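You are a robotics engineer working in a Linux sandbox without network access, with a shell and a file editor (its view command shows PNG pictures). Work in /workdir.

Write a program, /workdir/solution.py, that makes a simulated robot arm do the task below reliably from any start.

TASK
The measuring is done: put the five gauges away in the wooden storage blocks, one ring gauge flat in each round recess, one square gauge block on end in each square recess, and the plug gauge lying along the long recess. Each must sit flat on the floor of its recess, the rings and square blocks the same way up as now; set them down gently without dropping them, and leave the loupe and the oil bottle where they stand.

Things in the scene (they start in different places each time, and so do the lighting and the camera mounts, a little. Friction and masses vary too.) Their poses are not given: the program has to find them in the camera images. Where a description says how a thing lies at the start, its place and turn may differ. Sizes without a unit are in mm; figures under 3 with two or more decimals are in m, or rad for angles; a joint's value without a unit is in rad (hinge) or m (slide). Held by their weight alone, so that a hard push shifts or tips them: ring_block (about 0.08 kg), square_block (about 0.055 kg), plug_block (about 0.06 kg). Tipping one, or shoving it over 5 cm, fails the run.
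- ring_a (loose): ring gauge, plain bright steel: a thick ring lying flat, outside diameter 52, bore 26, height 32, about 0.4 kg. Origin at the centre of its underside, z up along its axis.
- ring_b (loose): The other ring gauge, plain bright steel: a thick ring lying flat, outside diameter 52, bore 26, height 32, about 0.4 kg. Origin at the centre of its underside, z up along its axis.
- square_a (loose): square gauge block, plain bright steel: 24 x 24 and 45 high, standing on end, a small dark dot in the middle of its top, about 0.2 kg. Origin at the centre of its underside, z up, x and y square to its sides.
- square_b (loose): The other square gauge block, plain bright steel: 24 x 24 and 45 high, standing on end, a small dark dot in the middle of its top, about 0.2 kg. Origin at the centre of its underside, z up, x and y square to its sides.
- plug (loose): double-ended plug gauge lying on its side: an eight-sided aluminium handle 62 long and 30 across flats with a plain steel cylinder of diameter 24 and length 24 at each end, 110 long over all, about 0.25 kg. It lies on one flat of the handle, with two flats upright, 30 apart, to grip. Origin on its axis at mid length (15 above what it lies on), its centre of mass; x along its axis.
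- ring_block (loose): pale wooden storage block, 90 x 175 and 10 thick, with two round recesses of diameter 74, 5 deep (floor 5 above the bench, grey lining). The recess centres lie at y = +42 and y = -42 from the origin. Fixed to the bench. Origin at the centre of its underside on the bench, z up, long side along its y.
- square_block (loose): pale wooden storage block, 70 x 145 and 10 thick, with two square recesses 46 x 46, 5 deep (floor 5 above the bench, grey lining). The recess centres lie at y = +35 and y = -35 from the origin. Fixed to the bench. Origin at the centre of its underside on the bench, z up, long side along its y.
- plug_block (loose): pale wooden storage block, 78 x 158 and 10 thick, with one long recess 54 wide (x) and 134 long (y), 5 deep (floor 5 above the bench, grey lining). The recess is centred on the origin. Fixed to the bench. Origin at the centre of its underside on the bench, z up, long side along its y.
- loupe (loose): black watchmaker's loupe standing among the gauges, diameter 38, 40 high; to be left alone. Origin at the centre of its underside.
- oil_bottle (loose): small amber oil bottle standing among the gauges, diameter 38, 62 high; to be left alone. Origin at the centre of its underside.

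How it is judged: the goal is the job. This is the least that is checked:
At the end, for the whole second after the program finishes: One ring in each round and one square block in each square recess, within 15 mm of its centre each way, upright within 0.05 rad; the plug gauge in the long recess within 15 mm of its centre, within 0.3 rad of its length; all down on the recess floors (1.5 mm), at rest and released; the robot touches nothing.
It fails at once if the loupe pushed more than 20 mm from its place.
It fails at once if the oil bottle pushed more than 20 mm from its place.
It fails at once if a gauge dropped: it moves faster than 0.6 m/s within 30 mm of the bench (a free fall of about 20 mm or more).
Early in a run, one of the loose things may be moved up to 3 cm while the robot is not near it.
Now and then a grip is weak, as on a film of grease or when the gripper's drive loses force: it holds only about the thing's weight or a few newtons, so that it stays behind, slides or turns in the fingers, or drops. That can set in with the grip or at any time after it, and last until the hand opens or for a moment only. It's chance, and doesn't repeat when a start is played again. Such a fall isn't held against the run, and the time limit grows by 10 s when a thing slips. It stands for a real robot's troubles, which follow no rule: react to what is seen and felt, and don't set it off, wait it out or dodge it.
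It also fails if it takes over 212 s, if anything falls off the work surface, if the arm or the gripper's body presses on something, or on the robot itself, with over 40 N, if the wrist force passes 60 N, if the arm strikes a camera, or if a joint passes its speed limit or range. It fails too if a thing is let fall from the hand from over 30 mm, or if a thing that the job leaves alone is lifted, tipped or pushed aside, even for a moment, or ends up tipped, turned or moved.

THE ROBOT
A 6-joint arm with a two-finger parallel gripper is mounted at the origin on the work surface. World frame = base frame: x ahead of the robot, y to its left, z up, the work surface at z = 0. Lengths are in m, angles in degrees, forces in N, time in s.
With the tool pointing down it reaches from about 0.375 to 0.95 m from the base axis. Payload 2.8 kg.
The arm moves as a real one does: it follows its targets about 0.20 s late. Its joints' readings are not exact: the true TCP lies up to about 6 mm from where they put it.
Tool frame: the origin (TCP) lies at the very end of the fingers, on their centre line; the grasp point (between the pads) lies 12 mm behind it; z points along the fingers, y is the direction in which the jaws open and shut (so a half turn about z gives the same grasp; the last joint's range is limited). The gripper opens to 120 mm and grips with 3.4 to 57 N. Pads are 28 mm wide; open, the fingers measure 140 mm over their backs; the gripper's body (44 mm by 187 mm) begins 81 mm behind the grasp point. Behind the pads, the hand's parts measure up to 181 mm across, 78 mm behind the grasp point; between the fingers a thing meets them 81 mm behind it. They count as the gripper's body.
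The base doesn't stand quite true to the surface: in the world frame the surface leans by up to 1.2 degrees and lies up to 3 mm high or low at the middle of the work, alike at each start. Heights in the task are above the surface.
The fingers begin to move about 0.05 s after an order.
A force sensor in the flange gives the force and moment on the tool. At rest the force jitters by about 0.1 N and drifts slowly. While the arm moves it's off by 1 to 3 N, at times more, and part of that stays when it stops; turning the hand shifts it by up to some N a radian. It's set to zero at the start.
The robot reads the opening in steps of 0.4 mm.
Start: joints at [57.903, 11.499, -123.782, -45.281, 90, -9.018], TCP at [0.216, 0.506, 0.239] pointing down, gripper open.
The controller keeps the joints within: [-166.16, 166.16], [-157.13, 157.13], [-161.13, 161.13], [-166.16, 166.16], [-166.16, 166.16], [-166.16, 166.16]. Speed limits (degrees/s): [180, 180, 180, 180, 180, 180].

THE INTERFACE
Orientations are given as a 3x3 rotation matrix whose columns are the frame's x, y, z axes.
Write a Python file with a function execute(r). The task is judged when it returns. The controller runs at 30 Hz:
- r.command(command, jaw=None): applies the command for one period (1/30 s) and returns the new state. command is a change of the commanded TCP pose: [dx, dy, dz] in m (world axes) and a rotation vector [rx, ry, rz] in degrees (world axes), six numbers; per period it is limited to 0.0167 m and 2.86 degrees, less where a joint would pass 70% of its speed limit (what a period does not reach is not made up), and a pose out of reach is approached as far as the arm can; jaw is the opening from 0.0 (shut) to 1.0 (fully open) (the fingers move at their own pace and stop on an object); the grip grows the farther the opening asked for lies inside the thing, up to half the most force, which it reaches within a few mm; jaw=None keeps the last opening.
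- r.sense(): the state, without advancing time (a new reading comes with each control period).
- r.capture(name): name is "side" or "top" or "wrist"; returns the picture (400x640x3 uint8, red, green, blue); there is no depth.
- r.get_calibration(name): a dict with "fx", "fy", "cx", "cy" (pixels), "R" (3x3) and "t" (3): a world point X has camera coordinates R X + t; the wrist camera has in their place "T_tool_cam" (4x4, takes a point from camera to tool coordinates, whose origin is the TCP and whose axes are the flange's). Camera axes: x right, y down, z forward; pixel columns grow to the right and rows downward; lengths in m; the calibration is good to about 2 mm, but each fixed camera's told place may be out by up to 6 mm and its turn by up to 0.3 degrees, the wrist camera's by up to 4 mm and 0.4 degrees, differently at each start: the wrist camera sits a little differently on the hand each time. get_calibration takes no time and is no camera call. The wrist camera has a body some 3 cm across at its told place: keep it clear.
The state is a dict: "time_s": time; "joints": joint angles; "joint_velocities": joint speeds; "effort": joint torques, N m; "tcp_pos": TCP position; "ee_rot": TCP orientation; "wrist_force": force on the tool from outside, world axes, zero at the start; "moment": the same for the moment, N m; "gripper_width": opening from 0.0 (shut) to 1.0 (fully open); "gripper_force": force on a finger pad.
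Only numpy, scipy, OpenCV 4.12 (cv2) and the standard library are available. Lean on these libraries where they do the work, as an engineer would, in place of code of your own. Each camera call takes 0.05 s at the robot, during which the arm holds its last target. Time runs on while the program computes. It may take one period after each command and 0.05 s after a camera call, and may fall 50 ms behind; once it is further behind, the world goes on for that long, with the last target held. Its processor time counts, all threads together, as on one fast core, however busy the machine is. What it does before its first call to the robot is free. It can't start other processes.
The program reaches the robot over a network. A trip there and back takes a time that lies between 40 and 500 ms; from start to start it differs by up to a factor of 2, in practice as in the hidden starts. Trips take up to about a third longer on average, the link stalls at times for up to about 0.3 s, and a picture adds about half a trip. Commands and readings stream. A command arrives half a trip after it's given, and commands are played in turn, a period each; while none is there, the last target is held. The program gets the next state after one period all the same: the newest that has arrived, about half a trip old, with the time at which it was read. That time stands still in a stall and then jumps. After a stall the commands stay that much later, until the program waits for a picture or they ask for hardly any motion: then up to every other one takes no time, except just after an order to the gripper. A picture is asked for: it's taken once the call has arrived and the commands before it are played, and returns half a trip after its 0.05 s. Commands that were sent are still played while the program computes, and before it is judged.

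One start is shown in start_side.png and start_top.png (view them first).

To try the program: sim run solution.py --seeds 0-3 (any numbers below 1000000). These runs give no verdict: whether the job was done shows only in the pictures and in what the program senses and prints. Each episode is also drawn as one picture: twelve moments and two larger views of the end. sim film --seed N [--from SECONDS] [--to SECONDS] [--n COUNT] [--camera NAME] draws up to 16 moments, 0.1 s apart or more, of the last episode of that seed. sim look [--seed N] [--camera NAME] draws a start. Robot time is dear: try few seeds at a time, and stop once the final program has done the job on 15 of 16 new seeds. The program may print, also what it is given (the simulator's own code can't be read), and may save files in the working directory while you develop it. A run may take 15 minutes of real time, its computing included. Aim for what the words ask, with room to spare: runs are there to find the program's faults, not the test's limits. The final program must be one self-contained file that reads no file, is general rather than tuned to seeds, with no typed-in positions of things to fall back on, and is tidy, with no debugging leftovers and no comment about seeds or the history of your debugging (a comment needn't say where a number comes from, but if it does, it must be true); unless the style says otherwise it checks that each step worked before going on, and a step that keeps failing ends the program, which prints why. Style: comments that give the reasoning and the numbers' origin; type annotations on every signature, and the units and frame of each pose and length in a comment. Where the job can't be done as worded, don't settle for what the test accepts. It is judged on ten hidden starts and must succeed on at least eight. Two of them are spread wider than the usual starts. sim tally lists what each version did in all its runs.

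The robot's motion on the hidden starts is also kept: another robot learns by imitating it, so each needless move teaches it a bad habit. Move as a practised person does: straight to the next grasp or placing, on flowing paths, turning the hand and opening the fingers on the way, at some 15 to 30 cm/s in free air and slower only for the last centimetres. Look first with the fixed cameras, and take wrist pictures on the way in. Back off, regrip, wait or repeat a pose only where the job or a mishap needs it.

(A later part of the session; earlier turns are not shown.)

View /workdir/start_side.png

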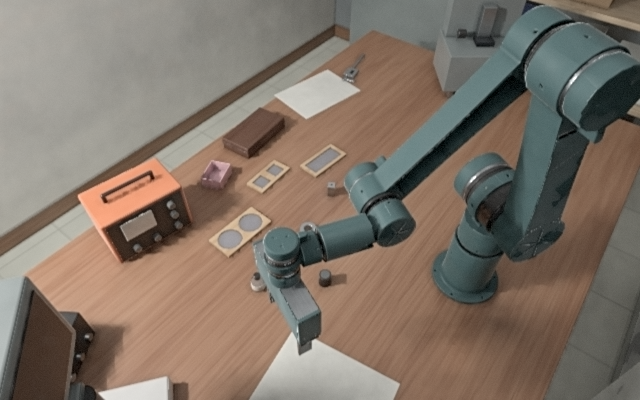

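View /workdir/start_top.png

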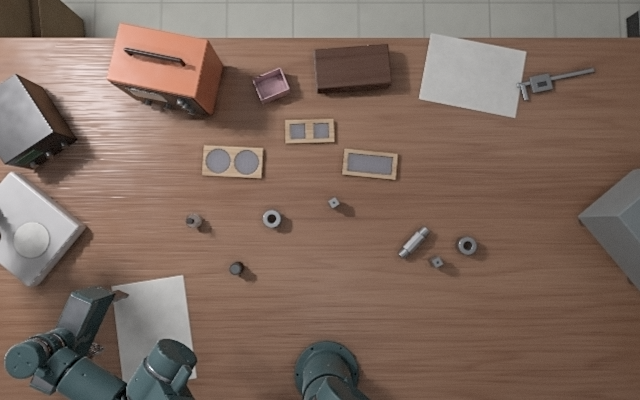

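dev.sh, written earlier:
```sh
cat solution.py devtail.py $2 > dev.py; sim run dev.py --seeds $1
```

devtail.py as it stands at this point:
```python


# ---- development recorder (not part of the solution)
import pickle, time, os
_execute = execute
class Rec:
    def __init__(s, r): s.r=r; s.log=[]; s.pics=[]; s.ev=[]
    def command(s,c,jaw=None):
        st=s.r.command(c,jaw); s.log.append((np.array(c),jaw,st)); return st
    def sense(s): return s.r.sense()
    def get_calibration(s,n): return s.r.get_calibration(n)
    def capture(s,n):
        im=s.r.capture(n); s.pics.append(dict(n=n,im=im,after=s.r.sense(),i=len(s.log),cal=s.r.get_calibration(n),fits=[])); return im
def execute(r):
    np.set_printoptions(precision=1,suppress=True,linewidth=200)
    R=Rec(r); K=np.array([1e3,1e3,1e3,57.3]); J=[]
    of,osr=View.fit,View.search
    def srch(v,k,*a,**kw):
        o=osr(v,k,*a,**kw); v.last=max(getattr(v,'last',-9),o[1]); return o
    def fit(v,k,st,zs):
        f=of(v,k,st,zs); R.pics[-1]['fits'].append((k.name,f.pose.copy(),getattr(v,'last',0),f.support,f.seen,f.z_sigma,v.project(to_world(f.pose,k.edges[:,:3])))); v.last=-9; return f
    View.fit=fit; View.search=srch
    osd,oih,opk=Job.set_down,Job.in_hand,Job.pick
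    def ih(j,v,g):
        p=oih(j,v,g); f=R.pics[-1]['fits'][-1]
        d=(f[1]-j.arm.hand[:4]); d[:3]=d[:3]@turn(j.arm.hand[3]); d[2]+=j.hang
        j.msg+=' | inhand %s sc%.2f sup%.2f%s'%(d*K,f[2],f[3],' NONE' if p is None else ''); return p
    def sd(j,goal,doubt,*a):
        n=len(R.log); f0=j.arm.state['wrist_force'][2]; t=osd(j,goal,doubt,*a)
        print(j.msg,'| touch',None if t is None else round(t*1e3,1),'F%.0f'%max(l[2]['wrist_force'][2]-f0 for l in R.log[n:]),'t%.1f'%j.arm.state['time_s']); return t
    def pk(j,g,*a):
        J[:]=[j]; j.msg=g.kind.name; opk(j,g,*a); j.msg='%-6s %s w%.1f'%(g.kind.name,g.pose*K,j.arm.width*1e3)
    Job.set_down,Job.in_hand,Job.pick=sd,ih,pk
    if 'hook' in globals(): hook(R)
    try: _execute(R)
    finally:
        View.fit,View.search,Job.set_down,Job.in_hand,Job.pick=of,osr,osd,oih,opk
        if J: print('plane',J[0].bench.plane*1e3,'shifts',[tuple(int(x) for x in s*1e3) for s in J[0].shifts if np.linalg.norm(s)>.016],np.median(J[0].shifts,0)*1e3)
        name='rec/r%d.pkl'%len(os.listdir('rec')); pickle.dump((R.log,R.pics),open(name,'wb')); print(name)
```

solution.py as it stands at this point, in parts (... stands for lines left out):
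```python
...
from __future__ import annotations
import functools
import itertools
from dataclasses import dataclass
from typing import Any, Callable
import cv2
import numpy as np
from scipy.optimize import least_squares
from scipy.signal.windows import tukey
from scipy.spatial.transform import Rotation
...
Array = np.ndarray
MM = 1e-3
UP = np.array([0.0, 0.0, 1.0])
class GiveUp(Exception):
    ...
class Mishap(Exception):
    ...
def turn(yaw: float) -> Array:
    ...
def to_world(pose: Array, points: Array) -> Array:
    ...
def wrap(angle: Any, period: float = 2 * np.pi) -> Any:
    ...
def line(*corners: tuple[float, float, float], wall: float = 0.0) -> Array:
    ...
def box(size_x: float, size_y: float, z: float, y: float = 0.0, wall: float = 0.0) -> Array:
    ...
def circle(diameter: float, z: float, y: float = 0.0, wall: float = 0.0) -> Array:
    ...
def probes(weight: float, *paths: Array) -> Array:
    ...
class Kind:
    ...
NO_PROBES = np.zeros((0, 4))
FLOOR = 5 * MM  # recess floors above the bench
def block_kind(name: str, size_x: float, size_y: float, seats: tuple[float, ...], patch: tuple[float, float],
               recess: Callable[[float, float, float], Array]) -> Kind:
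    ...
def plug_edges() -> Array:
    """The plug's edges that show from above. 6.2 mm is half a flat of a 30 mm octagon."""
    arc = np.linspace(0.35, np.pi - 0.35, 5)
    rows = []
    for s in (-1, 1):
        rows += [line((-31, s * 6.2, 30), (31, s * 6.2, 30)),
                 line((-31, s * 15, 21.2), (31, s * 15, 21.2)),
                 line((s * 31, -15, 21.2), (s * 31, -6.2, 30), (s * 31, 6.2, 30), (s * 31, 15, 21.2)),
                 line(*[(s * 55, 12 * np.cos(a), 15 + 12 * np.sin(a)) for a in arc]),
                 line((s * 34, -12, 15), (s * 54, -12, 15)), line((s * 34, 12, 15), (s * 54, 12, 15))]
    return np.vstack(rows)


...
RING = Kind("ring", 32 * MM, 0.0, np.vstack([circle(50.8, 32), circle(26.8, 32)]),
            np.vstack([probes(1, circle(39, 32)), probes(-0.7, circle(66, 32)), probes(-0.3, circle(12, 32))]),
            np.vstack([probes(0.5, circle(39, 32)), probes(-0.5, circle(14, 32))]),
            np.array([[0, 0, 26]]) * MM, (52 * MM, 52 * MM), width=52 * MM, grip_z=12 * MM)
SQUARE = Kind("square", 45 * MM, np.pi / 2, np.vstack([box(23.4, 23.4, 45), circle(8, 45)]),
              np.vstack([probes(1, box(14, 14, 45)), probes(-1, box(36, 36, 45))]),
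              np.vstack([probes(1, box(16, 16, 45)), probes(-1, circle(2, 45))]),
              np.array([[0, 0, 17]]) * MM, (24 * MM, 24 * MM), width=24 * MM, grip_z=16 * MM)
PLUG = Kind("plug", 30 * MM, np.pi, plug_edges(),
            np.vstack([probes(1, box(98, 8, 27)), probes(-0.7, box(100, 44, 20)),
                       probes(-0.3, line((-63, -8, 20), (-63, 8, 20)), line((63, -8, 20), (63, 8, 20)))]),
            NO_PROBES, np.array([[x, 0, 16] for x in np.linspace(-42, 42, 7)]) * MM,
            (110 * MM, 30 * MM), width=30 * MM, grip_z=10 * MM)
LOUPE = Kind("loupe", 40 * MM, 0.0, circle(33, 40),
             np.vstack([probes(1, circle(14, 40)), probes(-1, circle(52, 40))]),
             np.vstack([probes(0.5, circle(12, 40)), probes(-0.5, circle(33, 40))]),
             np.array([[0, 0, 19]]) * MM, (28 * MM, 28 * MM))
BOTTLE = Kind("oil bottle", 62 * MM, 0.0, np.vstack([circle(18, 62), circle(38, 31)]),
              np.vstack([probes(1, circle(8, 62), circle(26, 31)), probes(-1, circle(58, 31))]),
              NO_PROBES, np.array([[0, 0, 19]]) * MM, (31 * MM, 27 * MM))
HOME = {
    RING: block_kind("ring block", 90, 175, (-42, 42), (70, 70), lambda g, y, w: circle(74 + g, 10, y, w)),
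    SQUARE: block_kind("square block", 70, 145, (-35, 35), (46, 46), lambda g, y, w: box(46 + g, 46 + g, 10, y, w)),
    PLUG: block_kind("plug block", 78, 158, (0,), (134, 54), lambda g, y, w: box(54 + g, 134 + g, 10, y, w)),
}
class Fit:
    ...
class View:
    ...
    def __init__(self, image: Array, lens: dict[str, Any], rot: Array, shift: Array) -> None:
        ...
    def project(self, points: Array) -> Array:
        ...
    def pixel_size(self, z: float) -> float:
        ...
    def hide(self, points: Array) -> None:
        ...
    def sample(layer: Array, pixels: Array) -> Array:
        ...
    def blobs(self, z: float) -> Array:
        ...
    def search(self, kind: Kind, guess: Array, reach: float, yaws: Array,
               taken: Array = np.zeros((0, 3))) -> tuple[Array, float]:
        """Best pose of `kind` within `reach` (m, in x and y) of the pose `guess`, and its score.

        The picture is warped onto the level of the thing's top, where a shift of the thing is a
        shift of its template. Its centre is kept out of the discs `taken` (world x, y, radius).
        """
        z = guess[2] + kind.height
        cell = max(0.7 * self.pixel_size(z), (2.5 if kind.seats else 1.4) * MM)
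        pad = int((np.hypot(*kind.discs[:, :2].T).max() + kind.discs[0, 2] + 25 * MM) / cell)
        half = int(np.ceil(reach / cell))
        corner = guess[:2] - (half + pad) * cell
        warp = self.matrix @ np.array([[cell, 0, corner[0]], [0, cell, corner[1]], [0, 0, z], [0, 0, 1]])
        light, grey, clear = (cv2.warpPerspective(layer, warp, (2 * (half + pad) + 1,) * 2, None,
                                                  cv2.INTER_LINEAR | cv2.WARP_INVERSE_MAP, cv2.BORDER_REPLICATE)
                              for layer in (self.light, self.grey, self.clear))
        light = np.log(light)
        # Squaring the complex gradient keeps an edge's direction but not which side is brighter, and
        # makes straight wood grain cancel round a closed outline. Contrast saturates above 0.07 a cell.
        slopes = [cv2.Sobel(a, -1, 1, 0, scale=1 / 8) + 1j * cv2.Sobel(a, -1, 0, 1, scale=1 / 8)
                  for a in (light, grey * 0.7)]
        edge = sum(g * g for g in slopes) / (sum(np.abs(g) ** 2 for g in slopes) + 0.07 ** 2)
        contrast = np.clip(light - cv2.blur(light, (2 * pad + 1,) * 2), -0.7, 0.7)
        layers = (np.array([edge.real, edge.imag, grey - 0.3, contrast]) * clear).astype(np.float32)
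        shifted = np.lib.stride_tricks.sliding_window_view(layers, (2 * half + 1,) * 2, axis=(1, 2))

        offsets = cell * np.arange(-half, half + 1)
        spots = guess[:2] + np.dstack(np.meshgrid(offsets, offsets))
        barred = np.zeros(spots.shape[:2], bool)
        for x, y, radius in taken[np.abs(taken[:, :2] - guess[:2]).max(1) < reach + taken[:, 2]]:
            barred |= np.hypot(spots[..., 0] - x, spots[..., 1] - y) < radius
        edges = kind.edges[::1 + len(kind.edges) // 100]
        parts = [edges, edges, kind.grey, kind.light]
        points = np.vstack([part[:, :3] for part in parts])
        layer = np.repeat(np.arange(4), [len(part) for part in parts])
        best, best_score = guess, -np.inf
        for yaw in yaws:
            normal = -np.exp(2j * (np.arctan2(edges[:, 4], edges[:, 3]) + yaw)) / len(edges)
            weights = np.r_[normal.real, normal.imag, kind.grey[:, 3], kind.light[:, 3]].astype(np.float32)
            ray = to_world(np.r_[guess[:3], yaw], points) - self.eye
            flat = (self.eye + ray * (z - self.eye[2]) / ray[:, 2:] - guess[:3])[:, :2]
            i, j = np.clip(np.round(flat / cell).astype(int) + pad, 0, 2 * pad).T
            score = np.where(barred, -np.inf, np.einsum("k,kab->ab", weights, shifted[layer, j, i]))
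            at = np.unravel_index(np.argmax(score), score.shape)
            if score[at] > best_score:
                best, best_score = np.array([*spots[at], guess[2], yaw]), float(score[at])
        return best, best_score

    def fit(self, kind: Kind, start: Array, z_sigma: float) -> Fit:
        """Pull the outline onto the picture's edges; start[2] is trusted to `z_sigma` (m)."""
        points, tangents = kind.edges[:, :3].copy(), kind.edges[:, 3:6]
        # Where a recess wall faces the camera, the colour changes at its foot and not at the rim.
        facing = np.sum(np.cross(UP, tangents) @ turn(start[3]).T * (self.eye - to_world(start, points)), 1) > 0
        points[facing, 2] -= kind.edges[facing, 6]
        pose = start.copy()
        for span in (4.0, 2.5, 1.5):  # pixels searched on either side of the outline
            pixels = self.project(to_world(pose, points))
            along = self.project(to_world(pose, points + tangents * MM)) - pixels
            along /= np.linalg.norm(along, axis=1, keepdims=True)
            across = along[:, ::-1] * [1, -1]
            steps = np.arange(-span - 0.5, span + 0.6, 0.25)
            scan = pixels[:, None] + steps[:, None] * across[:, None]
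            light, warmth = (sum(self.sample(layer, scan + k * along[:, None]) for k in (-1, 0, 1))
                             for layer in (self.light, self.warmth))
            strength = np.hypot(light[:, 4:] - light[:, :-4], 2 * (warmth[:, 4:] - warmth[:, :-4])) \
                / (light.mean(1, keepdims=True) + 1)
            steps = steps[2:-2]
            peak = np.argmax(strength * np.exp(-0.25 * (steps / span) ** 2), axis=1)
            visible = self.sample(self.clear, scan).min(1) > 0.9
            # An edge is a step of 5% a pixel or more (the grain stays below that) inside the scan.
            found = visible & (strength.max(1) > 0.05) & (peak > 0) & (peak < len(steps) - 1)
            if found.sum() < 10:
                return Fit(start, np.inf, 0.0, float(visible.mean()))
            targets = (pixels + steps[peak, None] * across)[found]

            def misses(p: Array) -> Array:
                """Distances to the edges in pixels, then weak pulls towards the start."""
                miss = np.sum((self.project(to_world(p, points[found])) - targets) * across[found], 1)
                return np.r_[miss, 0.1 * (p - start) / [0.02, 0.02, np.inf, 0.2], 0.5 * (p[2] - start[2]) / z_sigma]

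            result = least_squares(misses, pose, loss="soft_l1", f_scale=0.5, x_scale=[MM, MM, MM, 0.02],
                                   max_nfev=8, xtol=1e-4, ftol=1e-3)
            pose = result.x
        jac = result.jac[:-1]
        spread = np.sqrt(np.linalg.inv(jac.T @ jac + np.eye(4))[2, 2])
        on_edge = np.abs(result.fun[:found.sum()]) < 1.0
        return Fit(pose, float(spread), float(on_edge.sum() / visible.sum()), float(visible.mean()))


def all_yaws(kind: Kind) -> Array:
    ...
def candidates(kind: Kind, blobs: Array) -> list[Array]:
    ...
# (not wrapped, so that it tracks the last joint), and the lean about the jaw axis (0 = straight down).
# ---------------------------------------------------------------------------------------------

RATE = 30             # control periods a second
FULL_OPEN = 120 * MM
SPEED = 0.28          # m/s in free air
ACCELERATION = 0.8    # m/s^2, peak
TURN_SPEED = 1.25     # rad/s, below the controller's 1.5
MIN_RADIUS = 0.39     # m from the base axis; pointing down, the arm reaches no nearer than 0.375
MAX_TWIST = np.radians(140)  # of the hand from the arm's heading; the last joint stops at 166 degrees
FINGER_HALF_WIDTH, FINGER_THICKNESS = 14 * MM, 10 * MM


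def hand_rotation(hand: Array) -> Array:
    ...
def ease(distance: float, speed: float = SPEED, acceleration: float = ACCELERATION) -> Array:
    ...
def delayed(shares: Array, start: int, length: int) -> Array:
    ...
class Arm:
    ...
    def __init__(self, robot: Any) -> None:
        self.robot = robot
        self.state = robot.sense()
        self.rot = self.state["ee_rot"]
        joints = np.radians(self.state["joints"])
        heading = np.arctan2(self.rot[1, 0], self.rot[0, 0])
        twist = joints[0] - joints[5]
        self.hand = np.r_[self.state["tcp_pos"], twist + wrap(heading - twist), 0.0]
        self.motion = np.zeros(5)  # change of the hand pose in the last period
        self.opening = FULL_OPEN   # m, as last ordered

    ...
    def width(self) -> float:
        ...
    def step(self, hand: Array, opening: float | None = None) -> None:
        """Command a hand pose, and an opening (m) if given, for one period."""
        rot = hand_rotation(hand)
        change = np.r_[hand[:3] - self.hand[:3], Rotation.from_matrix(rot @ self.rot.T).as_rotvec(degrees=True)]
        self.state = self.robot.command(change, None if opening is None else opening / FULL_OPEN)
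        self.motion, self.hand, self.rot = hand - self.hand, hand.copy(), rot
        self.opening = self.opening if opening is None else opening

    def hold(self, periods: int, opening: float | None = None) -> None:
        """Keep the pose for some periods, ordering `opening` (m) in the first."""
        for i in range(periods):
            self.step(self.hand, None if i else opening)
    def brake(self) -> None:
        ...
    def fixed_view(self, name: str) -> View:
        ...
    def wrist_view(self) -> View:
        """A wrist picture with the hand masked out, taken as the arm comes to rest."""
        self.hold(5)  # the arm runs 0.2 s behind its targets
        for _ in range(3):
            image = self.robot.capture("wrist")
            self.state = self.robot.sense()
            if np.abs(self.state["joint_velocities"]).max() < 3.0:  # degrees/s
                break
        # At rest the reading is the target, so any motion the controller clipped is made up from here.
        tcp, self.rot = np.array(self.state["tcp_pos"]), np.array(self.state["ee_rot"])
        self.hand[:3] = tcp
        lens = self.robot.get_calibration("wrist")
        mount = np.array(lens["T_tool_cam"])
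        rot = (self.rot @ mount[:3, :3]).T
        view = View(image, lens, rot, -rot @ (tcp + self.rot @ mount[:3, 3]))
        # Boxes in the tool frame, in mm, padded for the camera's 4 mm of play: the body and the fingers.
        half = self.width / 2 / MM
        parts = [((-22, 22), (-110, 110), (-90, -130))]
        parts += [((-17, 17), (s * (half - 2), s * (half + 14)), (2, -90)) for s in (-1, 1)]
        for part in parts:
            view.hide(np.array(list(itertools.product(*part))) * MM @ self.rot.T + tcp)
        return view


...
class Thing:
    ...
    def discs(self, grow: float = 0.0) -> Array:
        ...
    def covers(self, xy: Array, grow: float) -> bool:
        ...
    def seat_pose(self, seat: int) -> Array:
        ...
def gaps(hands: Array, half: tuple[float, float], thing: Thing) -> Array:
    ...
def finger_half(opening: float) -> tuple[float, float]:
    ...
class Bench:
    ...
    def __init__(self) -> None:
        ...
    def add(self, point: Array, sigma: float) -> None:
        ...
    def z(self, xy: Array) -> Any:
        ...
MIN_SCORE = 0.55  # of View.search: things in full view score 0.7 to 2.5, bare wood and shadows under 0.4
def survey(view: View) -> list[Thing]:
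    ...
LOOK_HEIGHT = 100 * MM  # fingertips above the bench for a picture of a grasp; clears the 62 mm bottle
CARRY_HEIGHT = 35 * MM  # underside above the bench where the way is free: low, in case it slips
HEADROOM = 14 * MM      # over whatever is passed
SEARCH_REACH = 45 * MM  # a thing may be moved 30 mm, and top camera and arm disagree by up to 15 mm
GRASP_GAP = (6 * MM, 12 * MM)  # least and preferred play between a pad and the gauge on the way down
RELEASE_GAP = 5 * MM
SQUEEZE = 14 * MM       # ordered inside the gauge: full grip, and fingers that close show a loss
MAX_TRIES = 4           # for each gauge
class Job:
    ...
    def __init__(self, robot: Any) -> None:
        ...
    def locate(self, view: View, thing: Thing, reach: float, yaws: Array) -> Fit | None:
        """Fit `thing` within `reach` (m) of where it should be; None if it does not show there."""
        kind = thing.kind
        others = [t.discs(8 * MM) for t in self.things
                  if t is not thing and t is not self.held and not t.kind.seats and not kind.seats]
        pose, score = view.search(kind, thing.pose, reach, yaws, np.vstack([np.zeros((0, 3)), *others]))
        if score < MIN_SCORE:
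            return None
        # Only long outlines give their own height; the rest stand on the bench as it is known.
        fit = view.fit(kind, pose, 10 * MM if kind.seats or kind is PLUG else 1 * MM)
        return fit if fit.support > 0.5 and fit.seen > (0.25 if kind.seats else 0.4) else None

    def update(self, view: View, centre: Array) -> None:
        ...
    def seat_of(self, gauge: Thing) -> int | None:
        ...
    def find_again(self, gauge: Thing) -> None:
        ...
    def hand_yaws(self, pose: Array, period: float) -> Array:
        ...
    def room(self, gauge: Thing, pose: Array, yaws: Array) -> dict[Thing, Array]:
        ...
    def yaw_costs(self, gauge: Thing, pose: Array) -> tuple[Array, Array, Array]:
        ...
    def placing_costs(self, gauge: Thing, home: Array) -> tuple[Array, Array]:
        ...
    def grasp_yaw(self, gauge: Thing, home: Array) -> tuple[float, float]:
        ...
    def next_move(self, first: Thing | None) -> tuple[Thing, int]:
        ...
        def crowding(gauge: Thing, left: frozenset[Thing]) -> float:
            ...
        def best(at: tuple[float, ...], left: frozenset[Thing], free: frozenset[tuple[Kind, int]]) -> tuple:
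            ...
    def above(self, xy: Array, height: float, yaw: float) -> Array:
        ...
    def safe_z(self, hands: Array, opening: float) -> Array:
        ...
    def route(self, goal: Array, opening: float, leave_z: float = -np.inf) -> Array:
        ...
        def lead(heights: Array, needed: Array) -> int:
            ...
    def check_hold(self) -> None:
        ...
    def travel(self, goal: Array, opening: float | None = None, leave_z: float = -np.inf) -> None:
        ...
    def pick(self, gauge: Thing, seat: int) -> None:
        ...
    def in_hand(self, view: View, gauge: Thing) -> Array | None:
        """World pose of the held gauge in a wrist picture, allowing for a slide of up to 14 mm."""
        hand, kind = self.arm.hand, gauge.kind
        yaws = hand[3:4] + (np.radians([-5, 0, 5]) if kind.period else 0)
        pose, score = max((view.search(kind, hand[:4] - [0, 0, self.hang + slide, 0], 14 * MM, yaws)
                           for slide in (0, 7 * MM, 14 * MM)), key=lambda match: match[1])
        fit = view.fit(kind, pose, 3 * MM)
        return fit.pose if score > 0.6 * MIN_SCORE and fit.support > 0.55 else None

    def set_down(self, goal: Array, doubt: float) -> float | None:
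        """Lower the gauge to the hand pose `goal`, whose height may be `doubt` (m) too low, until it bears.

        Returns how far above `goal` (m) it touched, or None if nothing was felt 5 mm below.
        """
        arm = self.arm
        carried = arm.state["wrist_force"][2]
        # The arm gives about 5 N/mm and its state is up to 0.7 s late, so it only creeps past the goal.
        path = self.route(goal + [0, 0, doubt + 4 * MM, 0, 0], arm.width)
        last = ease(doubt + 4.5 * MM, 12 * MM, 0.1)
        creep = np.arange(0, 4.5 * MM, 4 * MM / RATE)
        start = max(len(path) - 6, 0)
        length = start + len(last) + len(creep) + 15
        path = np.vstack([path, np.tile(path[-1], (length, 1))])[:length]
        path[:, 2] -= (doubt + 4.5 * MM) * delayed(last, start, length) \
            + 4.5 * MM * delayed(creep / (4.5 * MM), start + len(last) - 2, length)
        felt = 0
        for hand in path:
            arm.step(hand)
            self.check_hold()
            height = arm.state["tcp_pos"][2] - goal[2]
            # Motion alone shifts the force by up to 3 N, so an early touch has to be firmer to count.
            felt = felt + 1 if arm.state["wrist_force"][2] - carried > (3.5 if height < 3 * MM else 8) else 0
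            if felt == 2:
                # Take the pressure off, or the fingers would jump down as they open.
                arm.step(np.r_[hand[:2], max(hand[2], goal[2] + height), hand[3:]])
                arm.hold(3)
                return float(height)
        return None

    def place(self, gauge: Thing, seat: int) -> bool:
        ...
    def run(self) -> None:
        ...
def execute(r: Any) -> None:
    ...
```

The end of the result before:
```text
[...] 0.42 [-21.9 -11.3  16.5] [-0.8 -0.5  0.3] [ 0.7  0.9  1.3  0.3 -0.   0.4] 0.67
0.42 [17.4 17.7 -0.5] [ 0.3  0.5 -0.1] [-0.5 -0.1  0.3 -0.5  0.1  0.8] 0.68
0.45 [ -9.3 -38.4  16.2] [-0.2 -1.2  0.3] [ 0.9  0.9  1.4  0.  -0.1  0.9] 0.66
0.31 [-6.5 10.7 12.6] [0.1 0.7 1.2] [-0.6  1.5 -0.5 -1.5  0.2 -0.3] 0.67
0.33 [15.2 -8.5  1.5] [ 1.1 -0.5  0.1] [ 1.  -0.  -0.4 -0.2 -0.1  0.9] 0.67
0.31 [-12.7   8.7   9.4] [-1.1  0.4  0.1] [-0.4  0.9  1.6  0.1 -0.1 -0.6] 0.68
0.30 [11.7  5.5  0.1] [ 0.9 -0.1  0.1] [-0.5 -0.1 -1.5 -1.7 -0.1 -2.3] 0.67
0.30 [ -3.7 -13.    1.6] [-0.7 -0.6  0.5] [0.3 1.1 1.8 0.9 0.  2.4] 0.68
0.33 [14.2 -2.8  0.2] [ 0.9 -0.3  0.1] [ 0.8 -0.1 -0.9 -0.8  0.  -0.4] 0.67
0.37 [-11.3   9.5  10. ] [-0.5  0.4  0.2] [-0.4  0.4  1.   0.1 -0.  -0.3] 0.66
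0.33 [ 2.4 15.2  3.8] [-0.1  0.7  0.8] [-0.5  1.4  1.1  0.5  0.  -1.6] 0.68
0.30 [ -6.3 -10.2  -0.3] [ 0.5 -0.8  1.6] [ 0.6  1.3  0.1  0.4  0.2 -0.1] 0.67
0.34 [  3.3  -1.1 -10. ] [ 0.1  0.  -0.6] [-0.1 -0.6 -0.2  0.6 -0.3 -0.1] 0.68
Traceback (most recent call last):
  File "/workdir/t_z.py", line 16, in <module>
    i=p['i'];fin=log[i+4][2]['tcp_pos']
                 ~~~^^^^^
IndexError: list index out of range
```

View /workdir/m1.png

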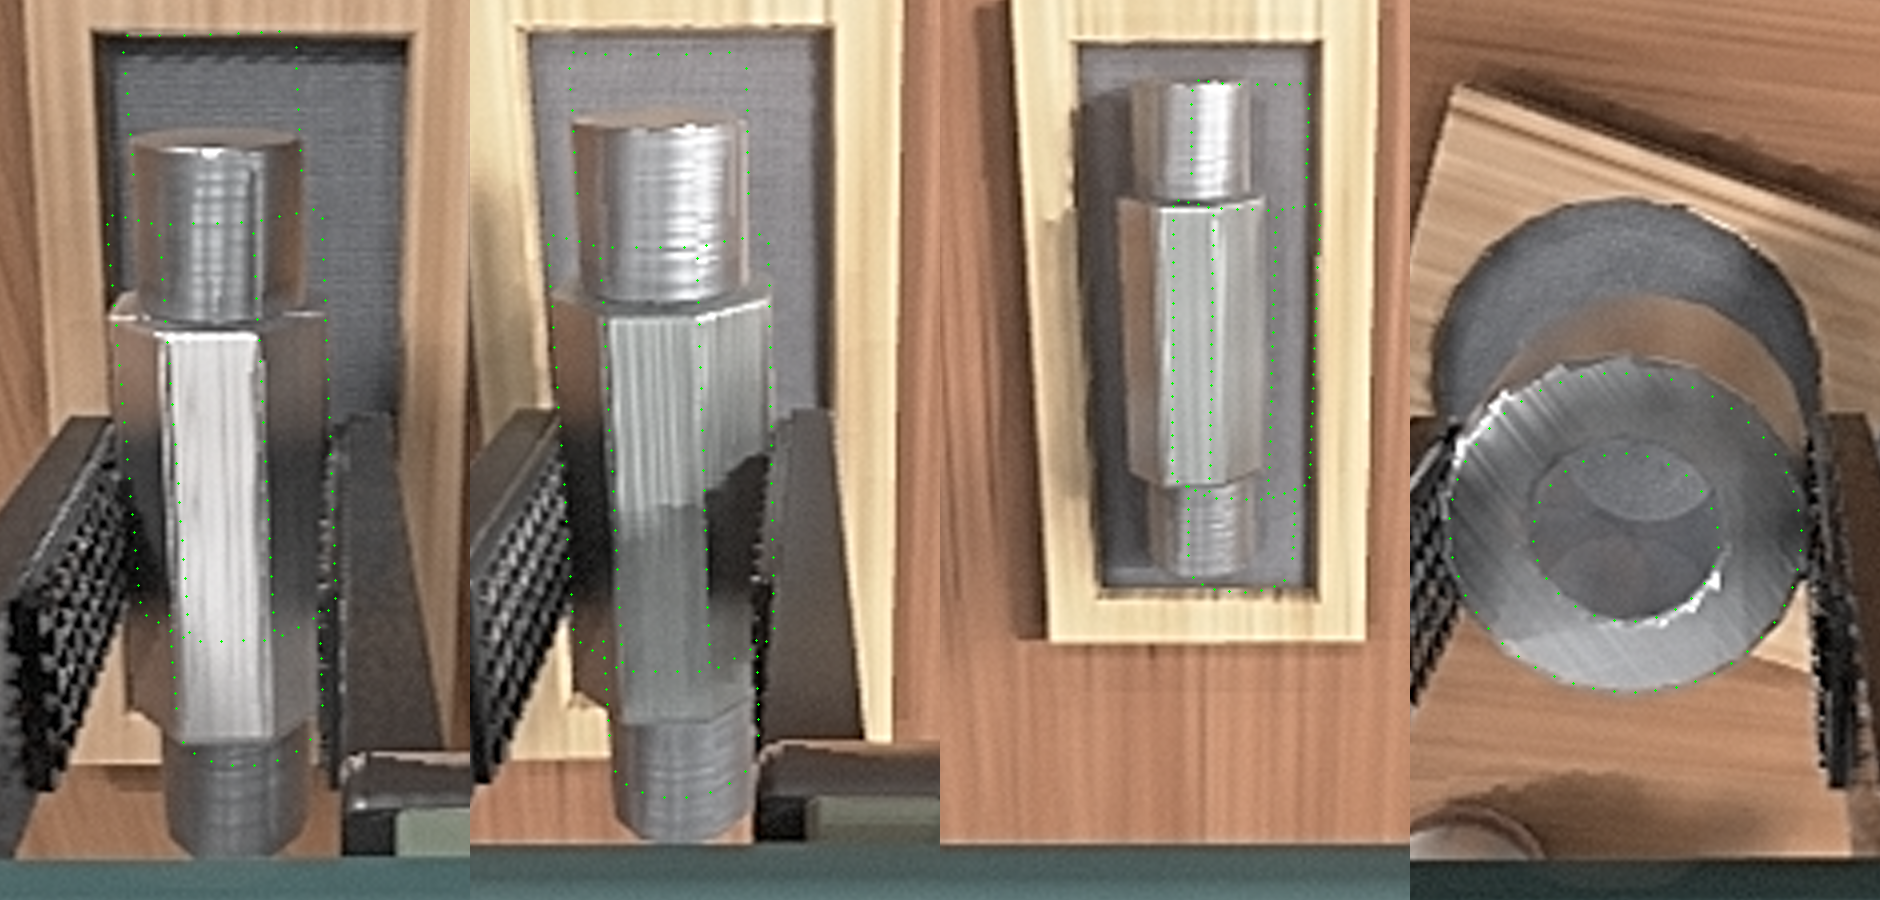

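```bash
cd /workdir; cat > t_lag.py <<'E'
import pickle,numpy as np
from scipy.optimize import least_squares
from scipy.signal import lfilter
np.set_printoptions(precision=3,suppress=True,linewidth=200)
for n in (2,3):
    log,pics=pickle.load(open(f'rec/r{n}.pkl','rb'))
    trip=(np.median([p['after']['time_s']-log[p['i']-1][2]['time_s'] for p in pics[1:]])-.083)/1.5
    C=np.cumsum([l[0][:3] for l in log],0);t=np.array([l[2]['time_s'] for l in log]);P=np.array([l[2]['tcp_pos'] for l in log])
    for a,b in zip(pics[1:-1],pics[2:]):
        i,j=a['i'],b['i']
        if j-i<90: continue
        off=np.median(t[i:j]-np.arange(j-i)/30)   # state time of index k
        tt=np.arange(0,(j-i)/30+1,1/300);u=np.array([np.interp(tt,np.arange(1,j-i+1)/30,C[i:j,k]-C[i-1,k],left=0) for k in range(3)])
        def mod(x):
            y=u
            for tau in x[1:3]: al=1-np.exp(-1/300/abs(tau)); y=lfilter([al],[1,al-1],y)
            return np.array([np.interp(t[i:j]-off+1/30-trip-x[0],tt,y[k]) for k in range(3)]).T+a['after']['tcp_pos']
        r=least_squares(lambda x:(mod(x)-P[i:j]).ravel()*1e3,[.05,.1,.05],loss='soft_l1')
        print(n,'trip %.2f'%trip,r.x,'rms %.1f max %.1f'%(r.fun.std(),np.abs(r.fun).max()))
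np.set_printoptions(precision=1)
for c,j,s in log[85:135]: print('%.2f'%s['time_s'],j,s['tcp_pos']*1e3,s['wrist_force'],'%.1f %.1f'%(s['gripper_width']*120,s['gripper_force']))
E
python3 t_lag.py
```

```text
2 trip 0.24 [0.086 0.079 0.079] rms 1.3 max 5.2
2 trip 0.24 [0.155 0.041 0.029] rms 0.8 max 3.6
2 trip 0.24 [0.13  0.078 0.017] rms 1.5 max 4.1
2 trip 0.24 [0.161 0.085 0.   ] rms 1.6 max 5.2
2 trip 0.24 [0.163 0.142 0.   ] rms 3.1 max 16.3
2 trip 0.24 [0.226 0.132 0.099] rms 5.3 max 26.1
2 trip 0.24 [0.117 0.074 0.074] rms 2.0 max 8.6
2 trip 0.24 [ 0.162  0.076 -0.   ] rms 1.3 max 3.6
2 trip 0.24 [ 0.087  0.222 -0.   ] rms 3.6 max 12.9
3 trip 0.16 [0.145 0.048 0.048] rms 2.3 max 6.6
3 trip 0.16 [0.165 0.093 0.001] rms 1.4 max 4.4
3 trip 0.16 [0.162 0.076 0.   ] rms 1.8 max 4.8
3 trip 0.16 [ 0.149  0.101 -0.   ] rms 1.5 max 5.1
3 trip 0.16 [0.15  0.102 0.001] rms 1.3 max 5.3
3 trip 0.16 [0.164 0.093 0.001] rms 1.6 max 4.3
3 trip 0.16 [0.14  0.085 0.002] rms 1.4 max 5.9
3 trip 0.16 [0.154 0.041 0.041] rms 1.7 max 3.9
3.51 None [344.2 342.6   8.3] [-0.9  0.5 -0.2] 73.6 0.0
3.53 None [344.4 342.7   8.3] [-0.6  0.5 -0.3] 72.5 0.0
3.58 None [344.6 342.9   8.2] [-0.1  0.2 -0. ] 65.8 0.0
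3.61 None [344.8 343.    8.2] [-0.5  0.5 -0.3] 57.9 0.0
3.64 None [344.9 343.1   8.2] [-1.2 -0.4  1. ] 52.0 28.6
3.67 None [344.9 343.1   8.2] [-2.  -1.2  1.9] 52.0 28.5
3.71 None [344.9 343.1   8.2] [-1.8 -0.8  1.6] 52.0 28.5
3.74 None [345.  343.2   8.2] [-1.9 -0.7  2. ] 52.0 28.5
3.77 None [345.  343.2   8.2] [-2.3 -0.4  1.5] 52.0 28.5
3.80 None [345.1 343.3   8.2] [-2.  -0.5  1.9] 52.0 28.5
3.83 None [345.2 343.3   8.1] [-1.8  0.1  0.3] 52.3 13.7
3.86 None [345.2 343.4   8.1] [-1.5  0.4  0.3] 52.3 10.4
3.91 None [345.2 343.4   8. ] [-1.8  0.2  0.9] 52.7 9.1
3.94 None [345.2 343.4   8. ] [-1.4  0.3  0.5] 52.7 9.0
3.98 None [345.3 343.5   8. ] [-1.5  0.4  0.4] 52.7 8.9
4.01 None [345.3 343.5   8. ] [-1.6  0.6  0.2] 52.7 8.9
4.03 None [345.3 343.4   8. ] [-1.9  0.1  0.4] 52.7 8.9
4.04 None [345.2 343.4   8. ] [-1.7  0.5  0.4] 52.7 8.9
4.11 None [345.2 343.4   8.2] [-0.5  0.8 -2.3] 52.7 8.9
4.13 None [345.3 343.4   8.9] [-1.6 -0.3 -2.1] 52.7 8.9
4.17 None [345.8 344.   11.5] [-1.9 -0.  -1.6] 52.7 8.9
4.21 None [346.8 344.8  14.7] [-1.2  0.6 -2.6] 52.3 8.9
4.23 None [347.4 345.   17.6] [-0.7  0.  -1.9] 52.3 8.9
4.27 None [347.8 345.2  21.7] [-1.   0.2 -1.1] 52.3 8.9
4.30 None [348.  345.3  25.9] [-0.7  0.2 -1.4] 52.0 8.9
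4.34 None [348.  345.8  31.5] [-3.3  2.6 -0.7] 48.6 0.0
4.36 None [348.5 345.4  33.8] [-0.  -0.4  0. ] 45.6 0.0
4.39 None [349.3 345.4  38.3] [-2.1  0.8  0.9] 41.9 0.0
4.44 None [351.5 344.2  44.5] [-1.4  0.3  0.6] 39.2 0.0
4.47 None [352.8 343.2  47.2] [-1.6  0.2 -0.2] 38.9 0.0
4.50 None [355.  341.6  50.3] [-1.1  0.5  1.3] 38.5 0.0
4.53 None [357.6 339.5  52.7] [-1.3  1.2  0.6] 38.1 0.0
4.57 None [360.3 336.4  54.4] [-0.4  0.7  0.7] 38.1 0.0
4.61 None [364.  331.5  55.3] [-1.1  0.5  1.3] 38.1 0.0
4.64 None [367.3 326.9  55.6] [-0.4  0.2  0.8] 38.1 0.0
4.67 None [370.8 321.9  55.5] [-1.6 -0.8 -0. ] 38.1 0.0
4.71 None [375.3 316.9  55.3] [-0.9 -1.  -1.3] 38.1 0.0
4.73 None [379.3 313.4  55.4] [-1.   0.1  0.6] 38.1 0.0
4.77 None [385.1 308.9  55.7] [-0.8 -0.1  0.1] 38.1 0.0
4.81 None [392.1 303.6  56. ] [-0.8 -0.1  0.7] 38.1 0.0
4.84 None [397.  299.8  56.2] [-0.2 -0.3  0.2] 38.1 0.0
4.87 1.0 [400.2 297.2  56.3] [-0.6 -0.3  0.1] 38.1 0.0
4.89 None [403.  294.9  56.5] [-0.9 -0.7 -0.1] 38.1 0.0
4.93 None [406.9 292.   56.7] [-1.1 -0.6 -0.1] 38.1 0.0
4.97 None [409.6 290.1  56.8] [-1.  -0.8  0.4] 38.1 0.0
5.01 None [410.9 289.1  56.9] [-1.2 -0.2  0. ] 38.1 0.0
5.04 None [411.6 288.4  57.1] [-1.2  0.3  0.2] 38.1 0.0
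5.08 None [411.8 288.2  57.7] [-1.4 -0.3 -0.6] 38.1 0.0
5.11 None [411.7 288.5  58.8] [-1.3  0.3 -0. ] 38.5 0.0
5.14 None [411.7 288.6  60.5] [-1.   0.1 -0.3] 42.6 0.0
```

```bash
cd /workdir; cat > ed.py <<'E'
s=open('/workdir/solution.py').read()
def R(a,b):
    global s
    assert s.count(a)==1,(s.count(a),a); s=s.replace(a,b)
def B(a,b,new):
    global s
    i=s.index(a);j=s.index(b,i);s=s[:i]+new+s[j:]
def save(): open('/workdir/solution.py','w').write(s)
E
python3 - <<'E'
from ed import *
# search: anti-aliased warp, edges-only option
R('''               taken: Array = np.zeros((0, 3))) -> tuple[Array, float]:''','''               taken: Array = np.zeros((0, 3)), on_wood: bool = True) -> tuple[Array, float]:''')
R('''(world x, y, radius).
        """''','''(world x, y, radius).
        Greyness counts only `on_wood`: over a block the lining is as grey as the steel.
        """''')
B("        corner = guess[:2]","        light = np.log(light)",'''        # Warped at twice the size and then halved, or the brushed steel would alias into false edges.
        corner, size = guess[:2] - (half + pad + 0.25) * cell, 2 * (half + pad) + 1
        warp = self.matrix @ np.array([[cell / 2, 0, corner[0]], [0, cell / 2, corner[1]], [0, 0, z], [0, 0, 1]])
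        light, grey, clear = (
            cv2.resize(cv2.warpPerspective(layer, warp, (2 * size, 2 * size), None,
                                           cv2.INTER_LINEAR | cv2.WARP_INVERSE_MAP, cv2.BORDER_REPLICATE),
                       (size, size), interpolation=cv2.INTER_AREA) for layer in (self.light, self.grey, self.clear))
''')
R("[edge.real, edge.imag, grey - 0.3, contrast]","[edge.real, edge.imag, (grey - 0.3) * on_wood, contrast]")
R("edges = kind.edges[::1 + len(kind.edges) // 100]","edges = kind.edges[::2] if kind.seats else kind.edges")
B("        rows += [line((-31, s * 6.2","    return np.vstack(rows)",'''        rows += [line((-31, s * 6.2, 30), (31, s * 6.2, 30)), line((-31, s * 15, 21.2), (31, s * 15, 21.2)),
                 line((s * 34, -12, 15), (s * 54, -12, 15)), line((s * 34, 12, 15), (s * 54, 12, 15))]
        # The short cross edges count twice: they alone fix it lengthwise.
        rows += 2 * [line((s * 31, -15, 21.2), (s * 31, -6.2, 30), (s * 31, 6.2, 30), (s * 31, 15, 21.2)),
                     line(*[(s * 55, 12 * np.cos(a), 15 + 12 * np.sin(a)) for a in arc])]
''')
R("for span in (4.0, 2.5, 1.5):","for span in (4.0, 3.0, 2.5):")
# lead compensation
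R("TURN_SPEED = 1.25 ","LEAD = 0.09 * RATE    # periods; logged moves fit a delay of 0.15 s and then a first-order lag of 0.09 s\nTURN_SPEED = 1.25 ")
R("        self.rot = self.state[\"ee_rot\"]\n","        self.pos, self.rot = np.array(self.state[\"tcp_pos\"]), np.array(self.state[\"ee_rot\"])  # as sent, world\n")
R("np.r_[self.state[\"tcp_pos\"], twist","np.r_[self.pos, twist")
B('''        """Command a hand pose''',"        self.opening = self.opening if",'''        """Command a hand pose, and an opening (m) if given, for one period.

        The target runs ahead by the arm's lag, so that the arm keeps to the path and stops promptly.
        """
        self.motion, self.hand = hand - self.hand, hand.copy()
        target = hand + LEAD * self.motion
        rot = hand_rotation(target)
        change = np.r_[target[:3] - self.pos, Rotation.from_matrix(rot @ self.rot.T).as_rotvec(degrees=True)]
        self.pos, self.rot = target[:3], rot
        self.state = self.robot.command(change, None if opening is None else opening / FULL_OPEN)
''')
R("self.hold(5)  # the arm runs 0.2 s behind its targets","self.hold(7)  # the arm's delay")
R("max() < 3.0:","max() < 1.5:")
R("        self.hand[:3] = tcp\n","        self.hand[:3] = self.pos = tcp\n")
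R('''        parts = [((-22, 22), (-110, 110), (-90, -130))]
        parts += [((-17, 17), (s * (half - 2), s * (half + 14)), (2, -90)) for s in (-1, 1)]
''','''        parts = [((-22, 15), (-110, 110), (-93, -130))]
        for s in (-1, 1):
            parts += [((-17, 17), (s * (half - 1), s * (half + 14)), (2, -90)),
                      ((-22, 22), (s * half, s * 110), (-90, -130))]
''')
R("the body and the fingers.","body, fingers, slides.")
B("        pose, score = max((view.search(kind, hand","    def set_down",'''        gripped = hand[:4] - [0, 0, self.hang, 0]
        starts = [view.search(kind, gripped - [0, 0, slide, 0], reach, yaws, on_wood=False)[0]
                  for slide, reach in ((0, 5 * MM), (0, 14 * MM), (7 * MM, 14 * MM), (14 * MM, 14 * MM))]
        fits = [view.fit(kind, start, 3 * MM) for start in starts]
        # Mostly it sits as it was gripped, so another pose has to fit clearly better.
        fit = max(fits, key=lambda f: f.support + 0.1 * (f is fits[0]))
        return fit.pose if fit.support > 0.55 else None

''')
R('''        pose, score = view.search(kind, thing.pose, reach, yaws, np.vstack([np.zeros((0, 3)), *others]))
        if score < MIN_SCORE:''','''        pose, score = view.search(kind, thing.pose, reach, yaws, np.vstack([np.zeros((0, 3)), *others]), not thing.rise)
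        if score < MIN_SCORE * (0.5 if thing.rise else 1):''')
R("arm.step(np.r_[hand[:2], max(hand[2], goal[2] + height), hand[3:]])\n                arm.hold(3)","for z in np.linspace(hand[2], max(hand[2], goal[2] + height), 5)[1:]:\n                    arm.step(np.r_[hand[:2], z, hand[3:]])")
save()
d=open('devtail.py').read()
d=d.replace("p=oih(j,v,g); f=R.pics[-1]['fits'][-1]","p=oih(j,v,g); F=R.pics[-1]['fits']; f=max(F,key=lambda f:f[3]+.1*(f is F[0])); j.msg+=' '+'/'.join('%.2f'%x[3] for x in F); F[:]=[f]")
open('devtail.py','w').write(d)
E
sh dev.sh 0-3
```

```text
seed 0: ran (53.22 s, 0.51 s of it while the program computed)
  peaks (forces smoothed over 0.04 s; joint_speed as a share of its limit): {'wrist_N': 11.0, 'joint_speed': 0.4}
  printed:
    ring   [316.5 346.4   0.   -4.9] w50.8 0.84/0.84/0.82/0.68 | inhand [ 2.3 -1.2  1.5  0.7] sc0.60 sup0.84 | touch -2.2 F7 t8.7
    13.6 s: the square slipped out of the fingers
    square [438.9 242.2  -0.   23.8] w24.3 0.78/0.78/0.72/0.72 | inhand [ 0.6 -0.6 -0.9  0.2] sc1.05 sup0.78 | touch -2.2 F9 t21.2
    square [525.9 -29.4  -1.2  53.8] w23.9 0.71/0.71/0.78/0.71 | inhand [ 0.4 -1.2 -0.8  0.3] sc1.01 sup0.71 | touch -2.5 F8 t29.9
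    plug   [ 338.4 -247.5   -1.9   65.9] w29.9 0.70/0.70/0.54/0.53 | inhand [ 0.1 -1.   2.7  0. ] sc0.41 sup0.70 | touch -1.8 F7 t39.6
    ring   [ 378.9 -409.5   -3.2    9.4] w50.8 0.93/0.93/0.92/0.90 | inhand [ 2.1 -1.3  0.5  0.1] sc0.65 sup0.93 | touch -3.0 F8 t50.5
    All five gauges are put away.
    plane [-1.1 -3.9  6.1] shifts [] [-9.4 -5.2]
    rec/r7.pkl
seed 1: ran (44.69 s, 0.57 s of it while the program computed)
  peaks (forces smoothed over 0.04 s; joint_speed as a share of its limit): {'wrist_N': 9.35, 'joint_speed': 0.44}
  printed:
    ring   [344.5 345.8  -1.1  -8.8] w52.0 0.77/0.77/0.79/0.50 | inhand [ 2.6  2.9  2.5 -0.5] sc0.91 sup0.77 | touch -2.5 F8 t8.8
    square [480.2  39.3  -1.7  44. ] w23.9 0.86/0.86/0.87/0.86 | inhand [2.5 2.9 3.7 3.5] sc0.85 sup0.86 | touch 0.3 F9 t16.3
    ring   [399.1 274.7   1.5  -7.8] w50.5 0.78/0.78/0.75/0.77 | inhand [ 1.4  3.1 -1.9  2.8] sc0.83 sup0.78 | touch -2.4 F8 t24.8
    plug   [ 548.  -428.6   -5.9   57.5] w29.9 0.77/0.77/0.79/0.56 | inhand [ 1.4  2.6  0.6 -0.2] sc0.32 sup0.77 | touch -0.5 F7 t33.4
    square [ 454.  -226.4   -3.9   34.9] w23.9 0.79/0.79/0.79/0.81 | inhand [2.  3.4 1.9 1.8] sc0.84 sup0.79 | touch -0.8 F9 t42.1
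    All five gauges are put away.
    plane [-2.  -5.   8.6] shifts [(-5, -16)] [ -1.2 -12.2]
    rec/r5.pkl
seed 2: ran (42.48 s, 0.45 s of it while the program computed)
  peaks (forces smoothed over 0.04 s; joint_speed as a share of its limit): {'wrist_N': 11.56, 'joint_speed': 0.25}
  printed:
    plug   [402.7 295.3  -1.8  70.3] w29.9 0.69/0.69/0.66/0.57 | inhand [ 1.3 -1.4  1.8  0.2] sc0.33 sup0.69 | touch -1.6 F8 t8.1
    square [471.4 289.   -1.9  65.6] w23.9 0.82/0.82/0.82/0.82 | inhand [-0.5  0.  -0.5  0.5] sc1.02 sup0.82 | touch -2.7 F7 t16.3
    square [524.2 133.4  -2.6  79.1] w23.9 0.82/0.82/0.75/0.81 | inhand [ 0.8  0.1 -0.4  1.4] sc0.99 sup0.82 | touch -2.5 F8 t24.5
    ring   [492.2 -14.5  -2.1   5. ] w50.5 0.90/0.90/0.88/0.88 | inhand [ 1.  -0.6 -0.8  0.4] sc0.60 sup0.90 | touch -2.7 F11 t32.7
    ring   [ 369.7 -278.6   -2.5   -6.1] w51.6 0.88/0.88/0.88/0.85 | inhand [ 1.8 -0.7 -0.  -6.2] sc0.65 sup0.88 | touch -0.7 F9 t39.8
    All five gauges are put away.
    plane [-2.8 -5.8  2.9] shifts [(-3, 21)] [-11.3  -4.3]
    rec/r4.pkl
seed 3: ran (45.08 s, 0.52 s of it while the program computed)
  peaks (forces smoothed over 0.04 s; joint_speed as a share of its limit): {'wrist_N': 11.7, 'joint_speed': 0.48}
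  printed:
    square [400.7 362.7   2.5   4.4] w23.9 0.94/0.94/0.88/0.94 | inhand [-0.1  0.3  0.1 -0.4] sc1.00 sup0.94 | touch -2.2 F9 t8.2
    square [497.5 418.3   2.7  46.8] w23.9 0.82/0.82/0.83/0.83 | inhand [ 1.4  0.6 -1.2  0. ] sc1.01 sup0.82 | touch -0.8 F10 t16.0
    ring   [554.5  23.3   0.4   2.1] w51.6 0.86/0.86/0.86/0.85 | inhand [-0.3  0.1 -1.3 -0.7] sc0.65 sup0.86 | touch -3.3 F9 t23.9
    plug   [ 574.5 -336.3   -2.8  142.8] w29.9 0.81/0.81/0.83/0.78 | inhand [ 0.5 -0.9  0.1 -0.1] sc0.40 sup0.81 | touch -0.2 F7 t32.3
    ring   [ 381.8 -270.8   -0.9   -6.3] w51.6 0.81/0.81/0.82/0.81 | inhand [ 1.8  0.1 -0.6  1.9] sc0.58 sup0.81 | touch -2.5 F6 t42.4
    All five gauges are put away.
    plane [  0.1 -10.2   6.8] shifts [(-25, 5)] [-3.8  1.7]
    rec/r6.pkl
seed 0 drawn, picture: /workdir/pics/film_18_0.png
seed 1 drawn, picture: /workdir/pics/film_18_1.png
seed 2 drawn, picture: /workdir/pics/film_18_2.png
seed 3 drawn, picture: /workdir/pics/film_18_3.png
4 run
```

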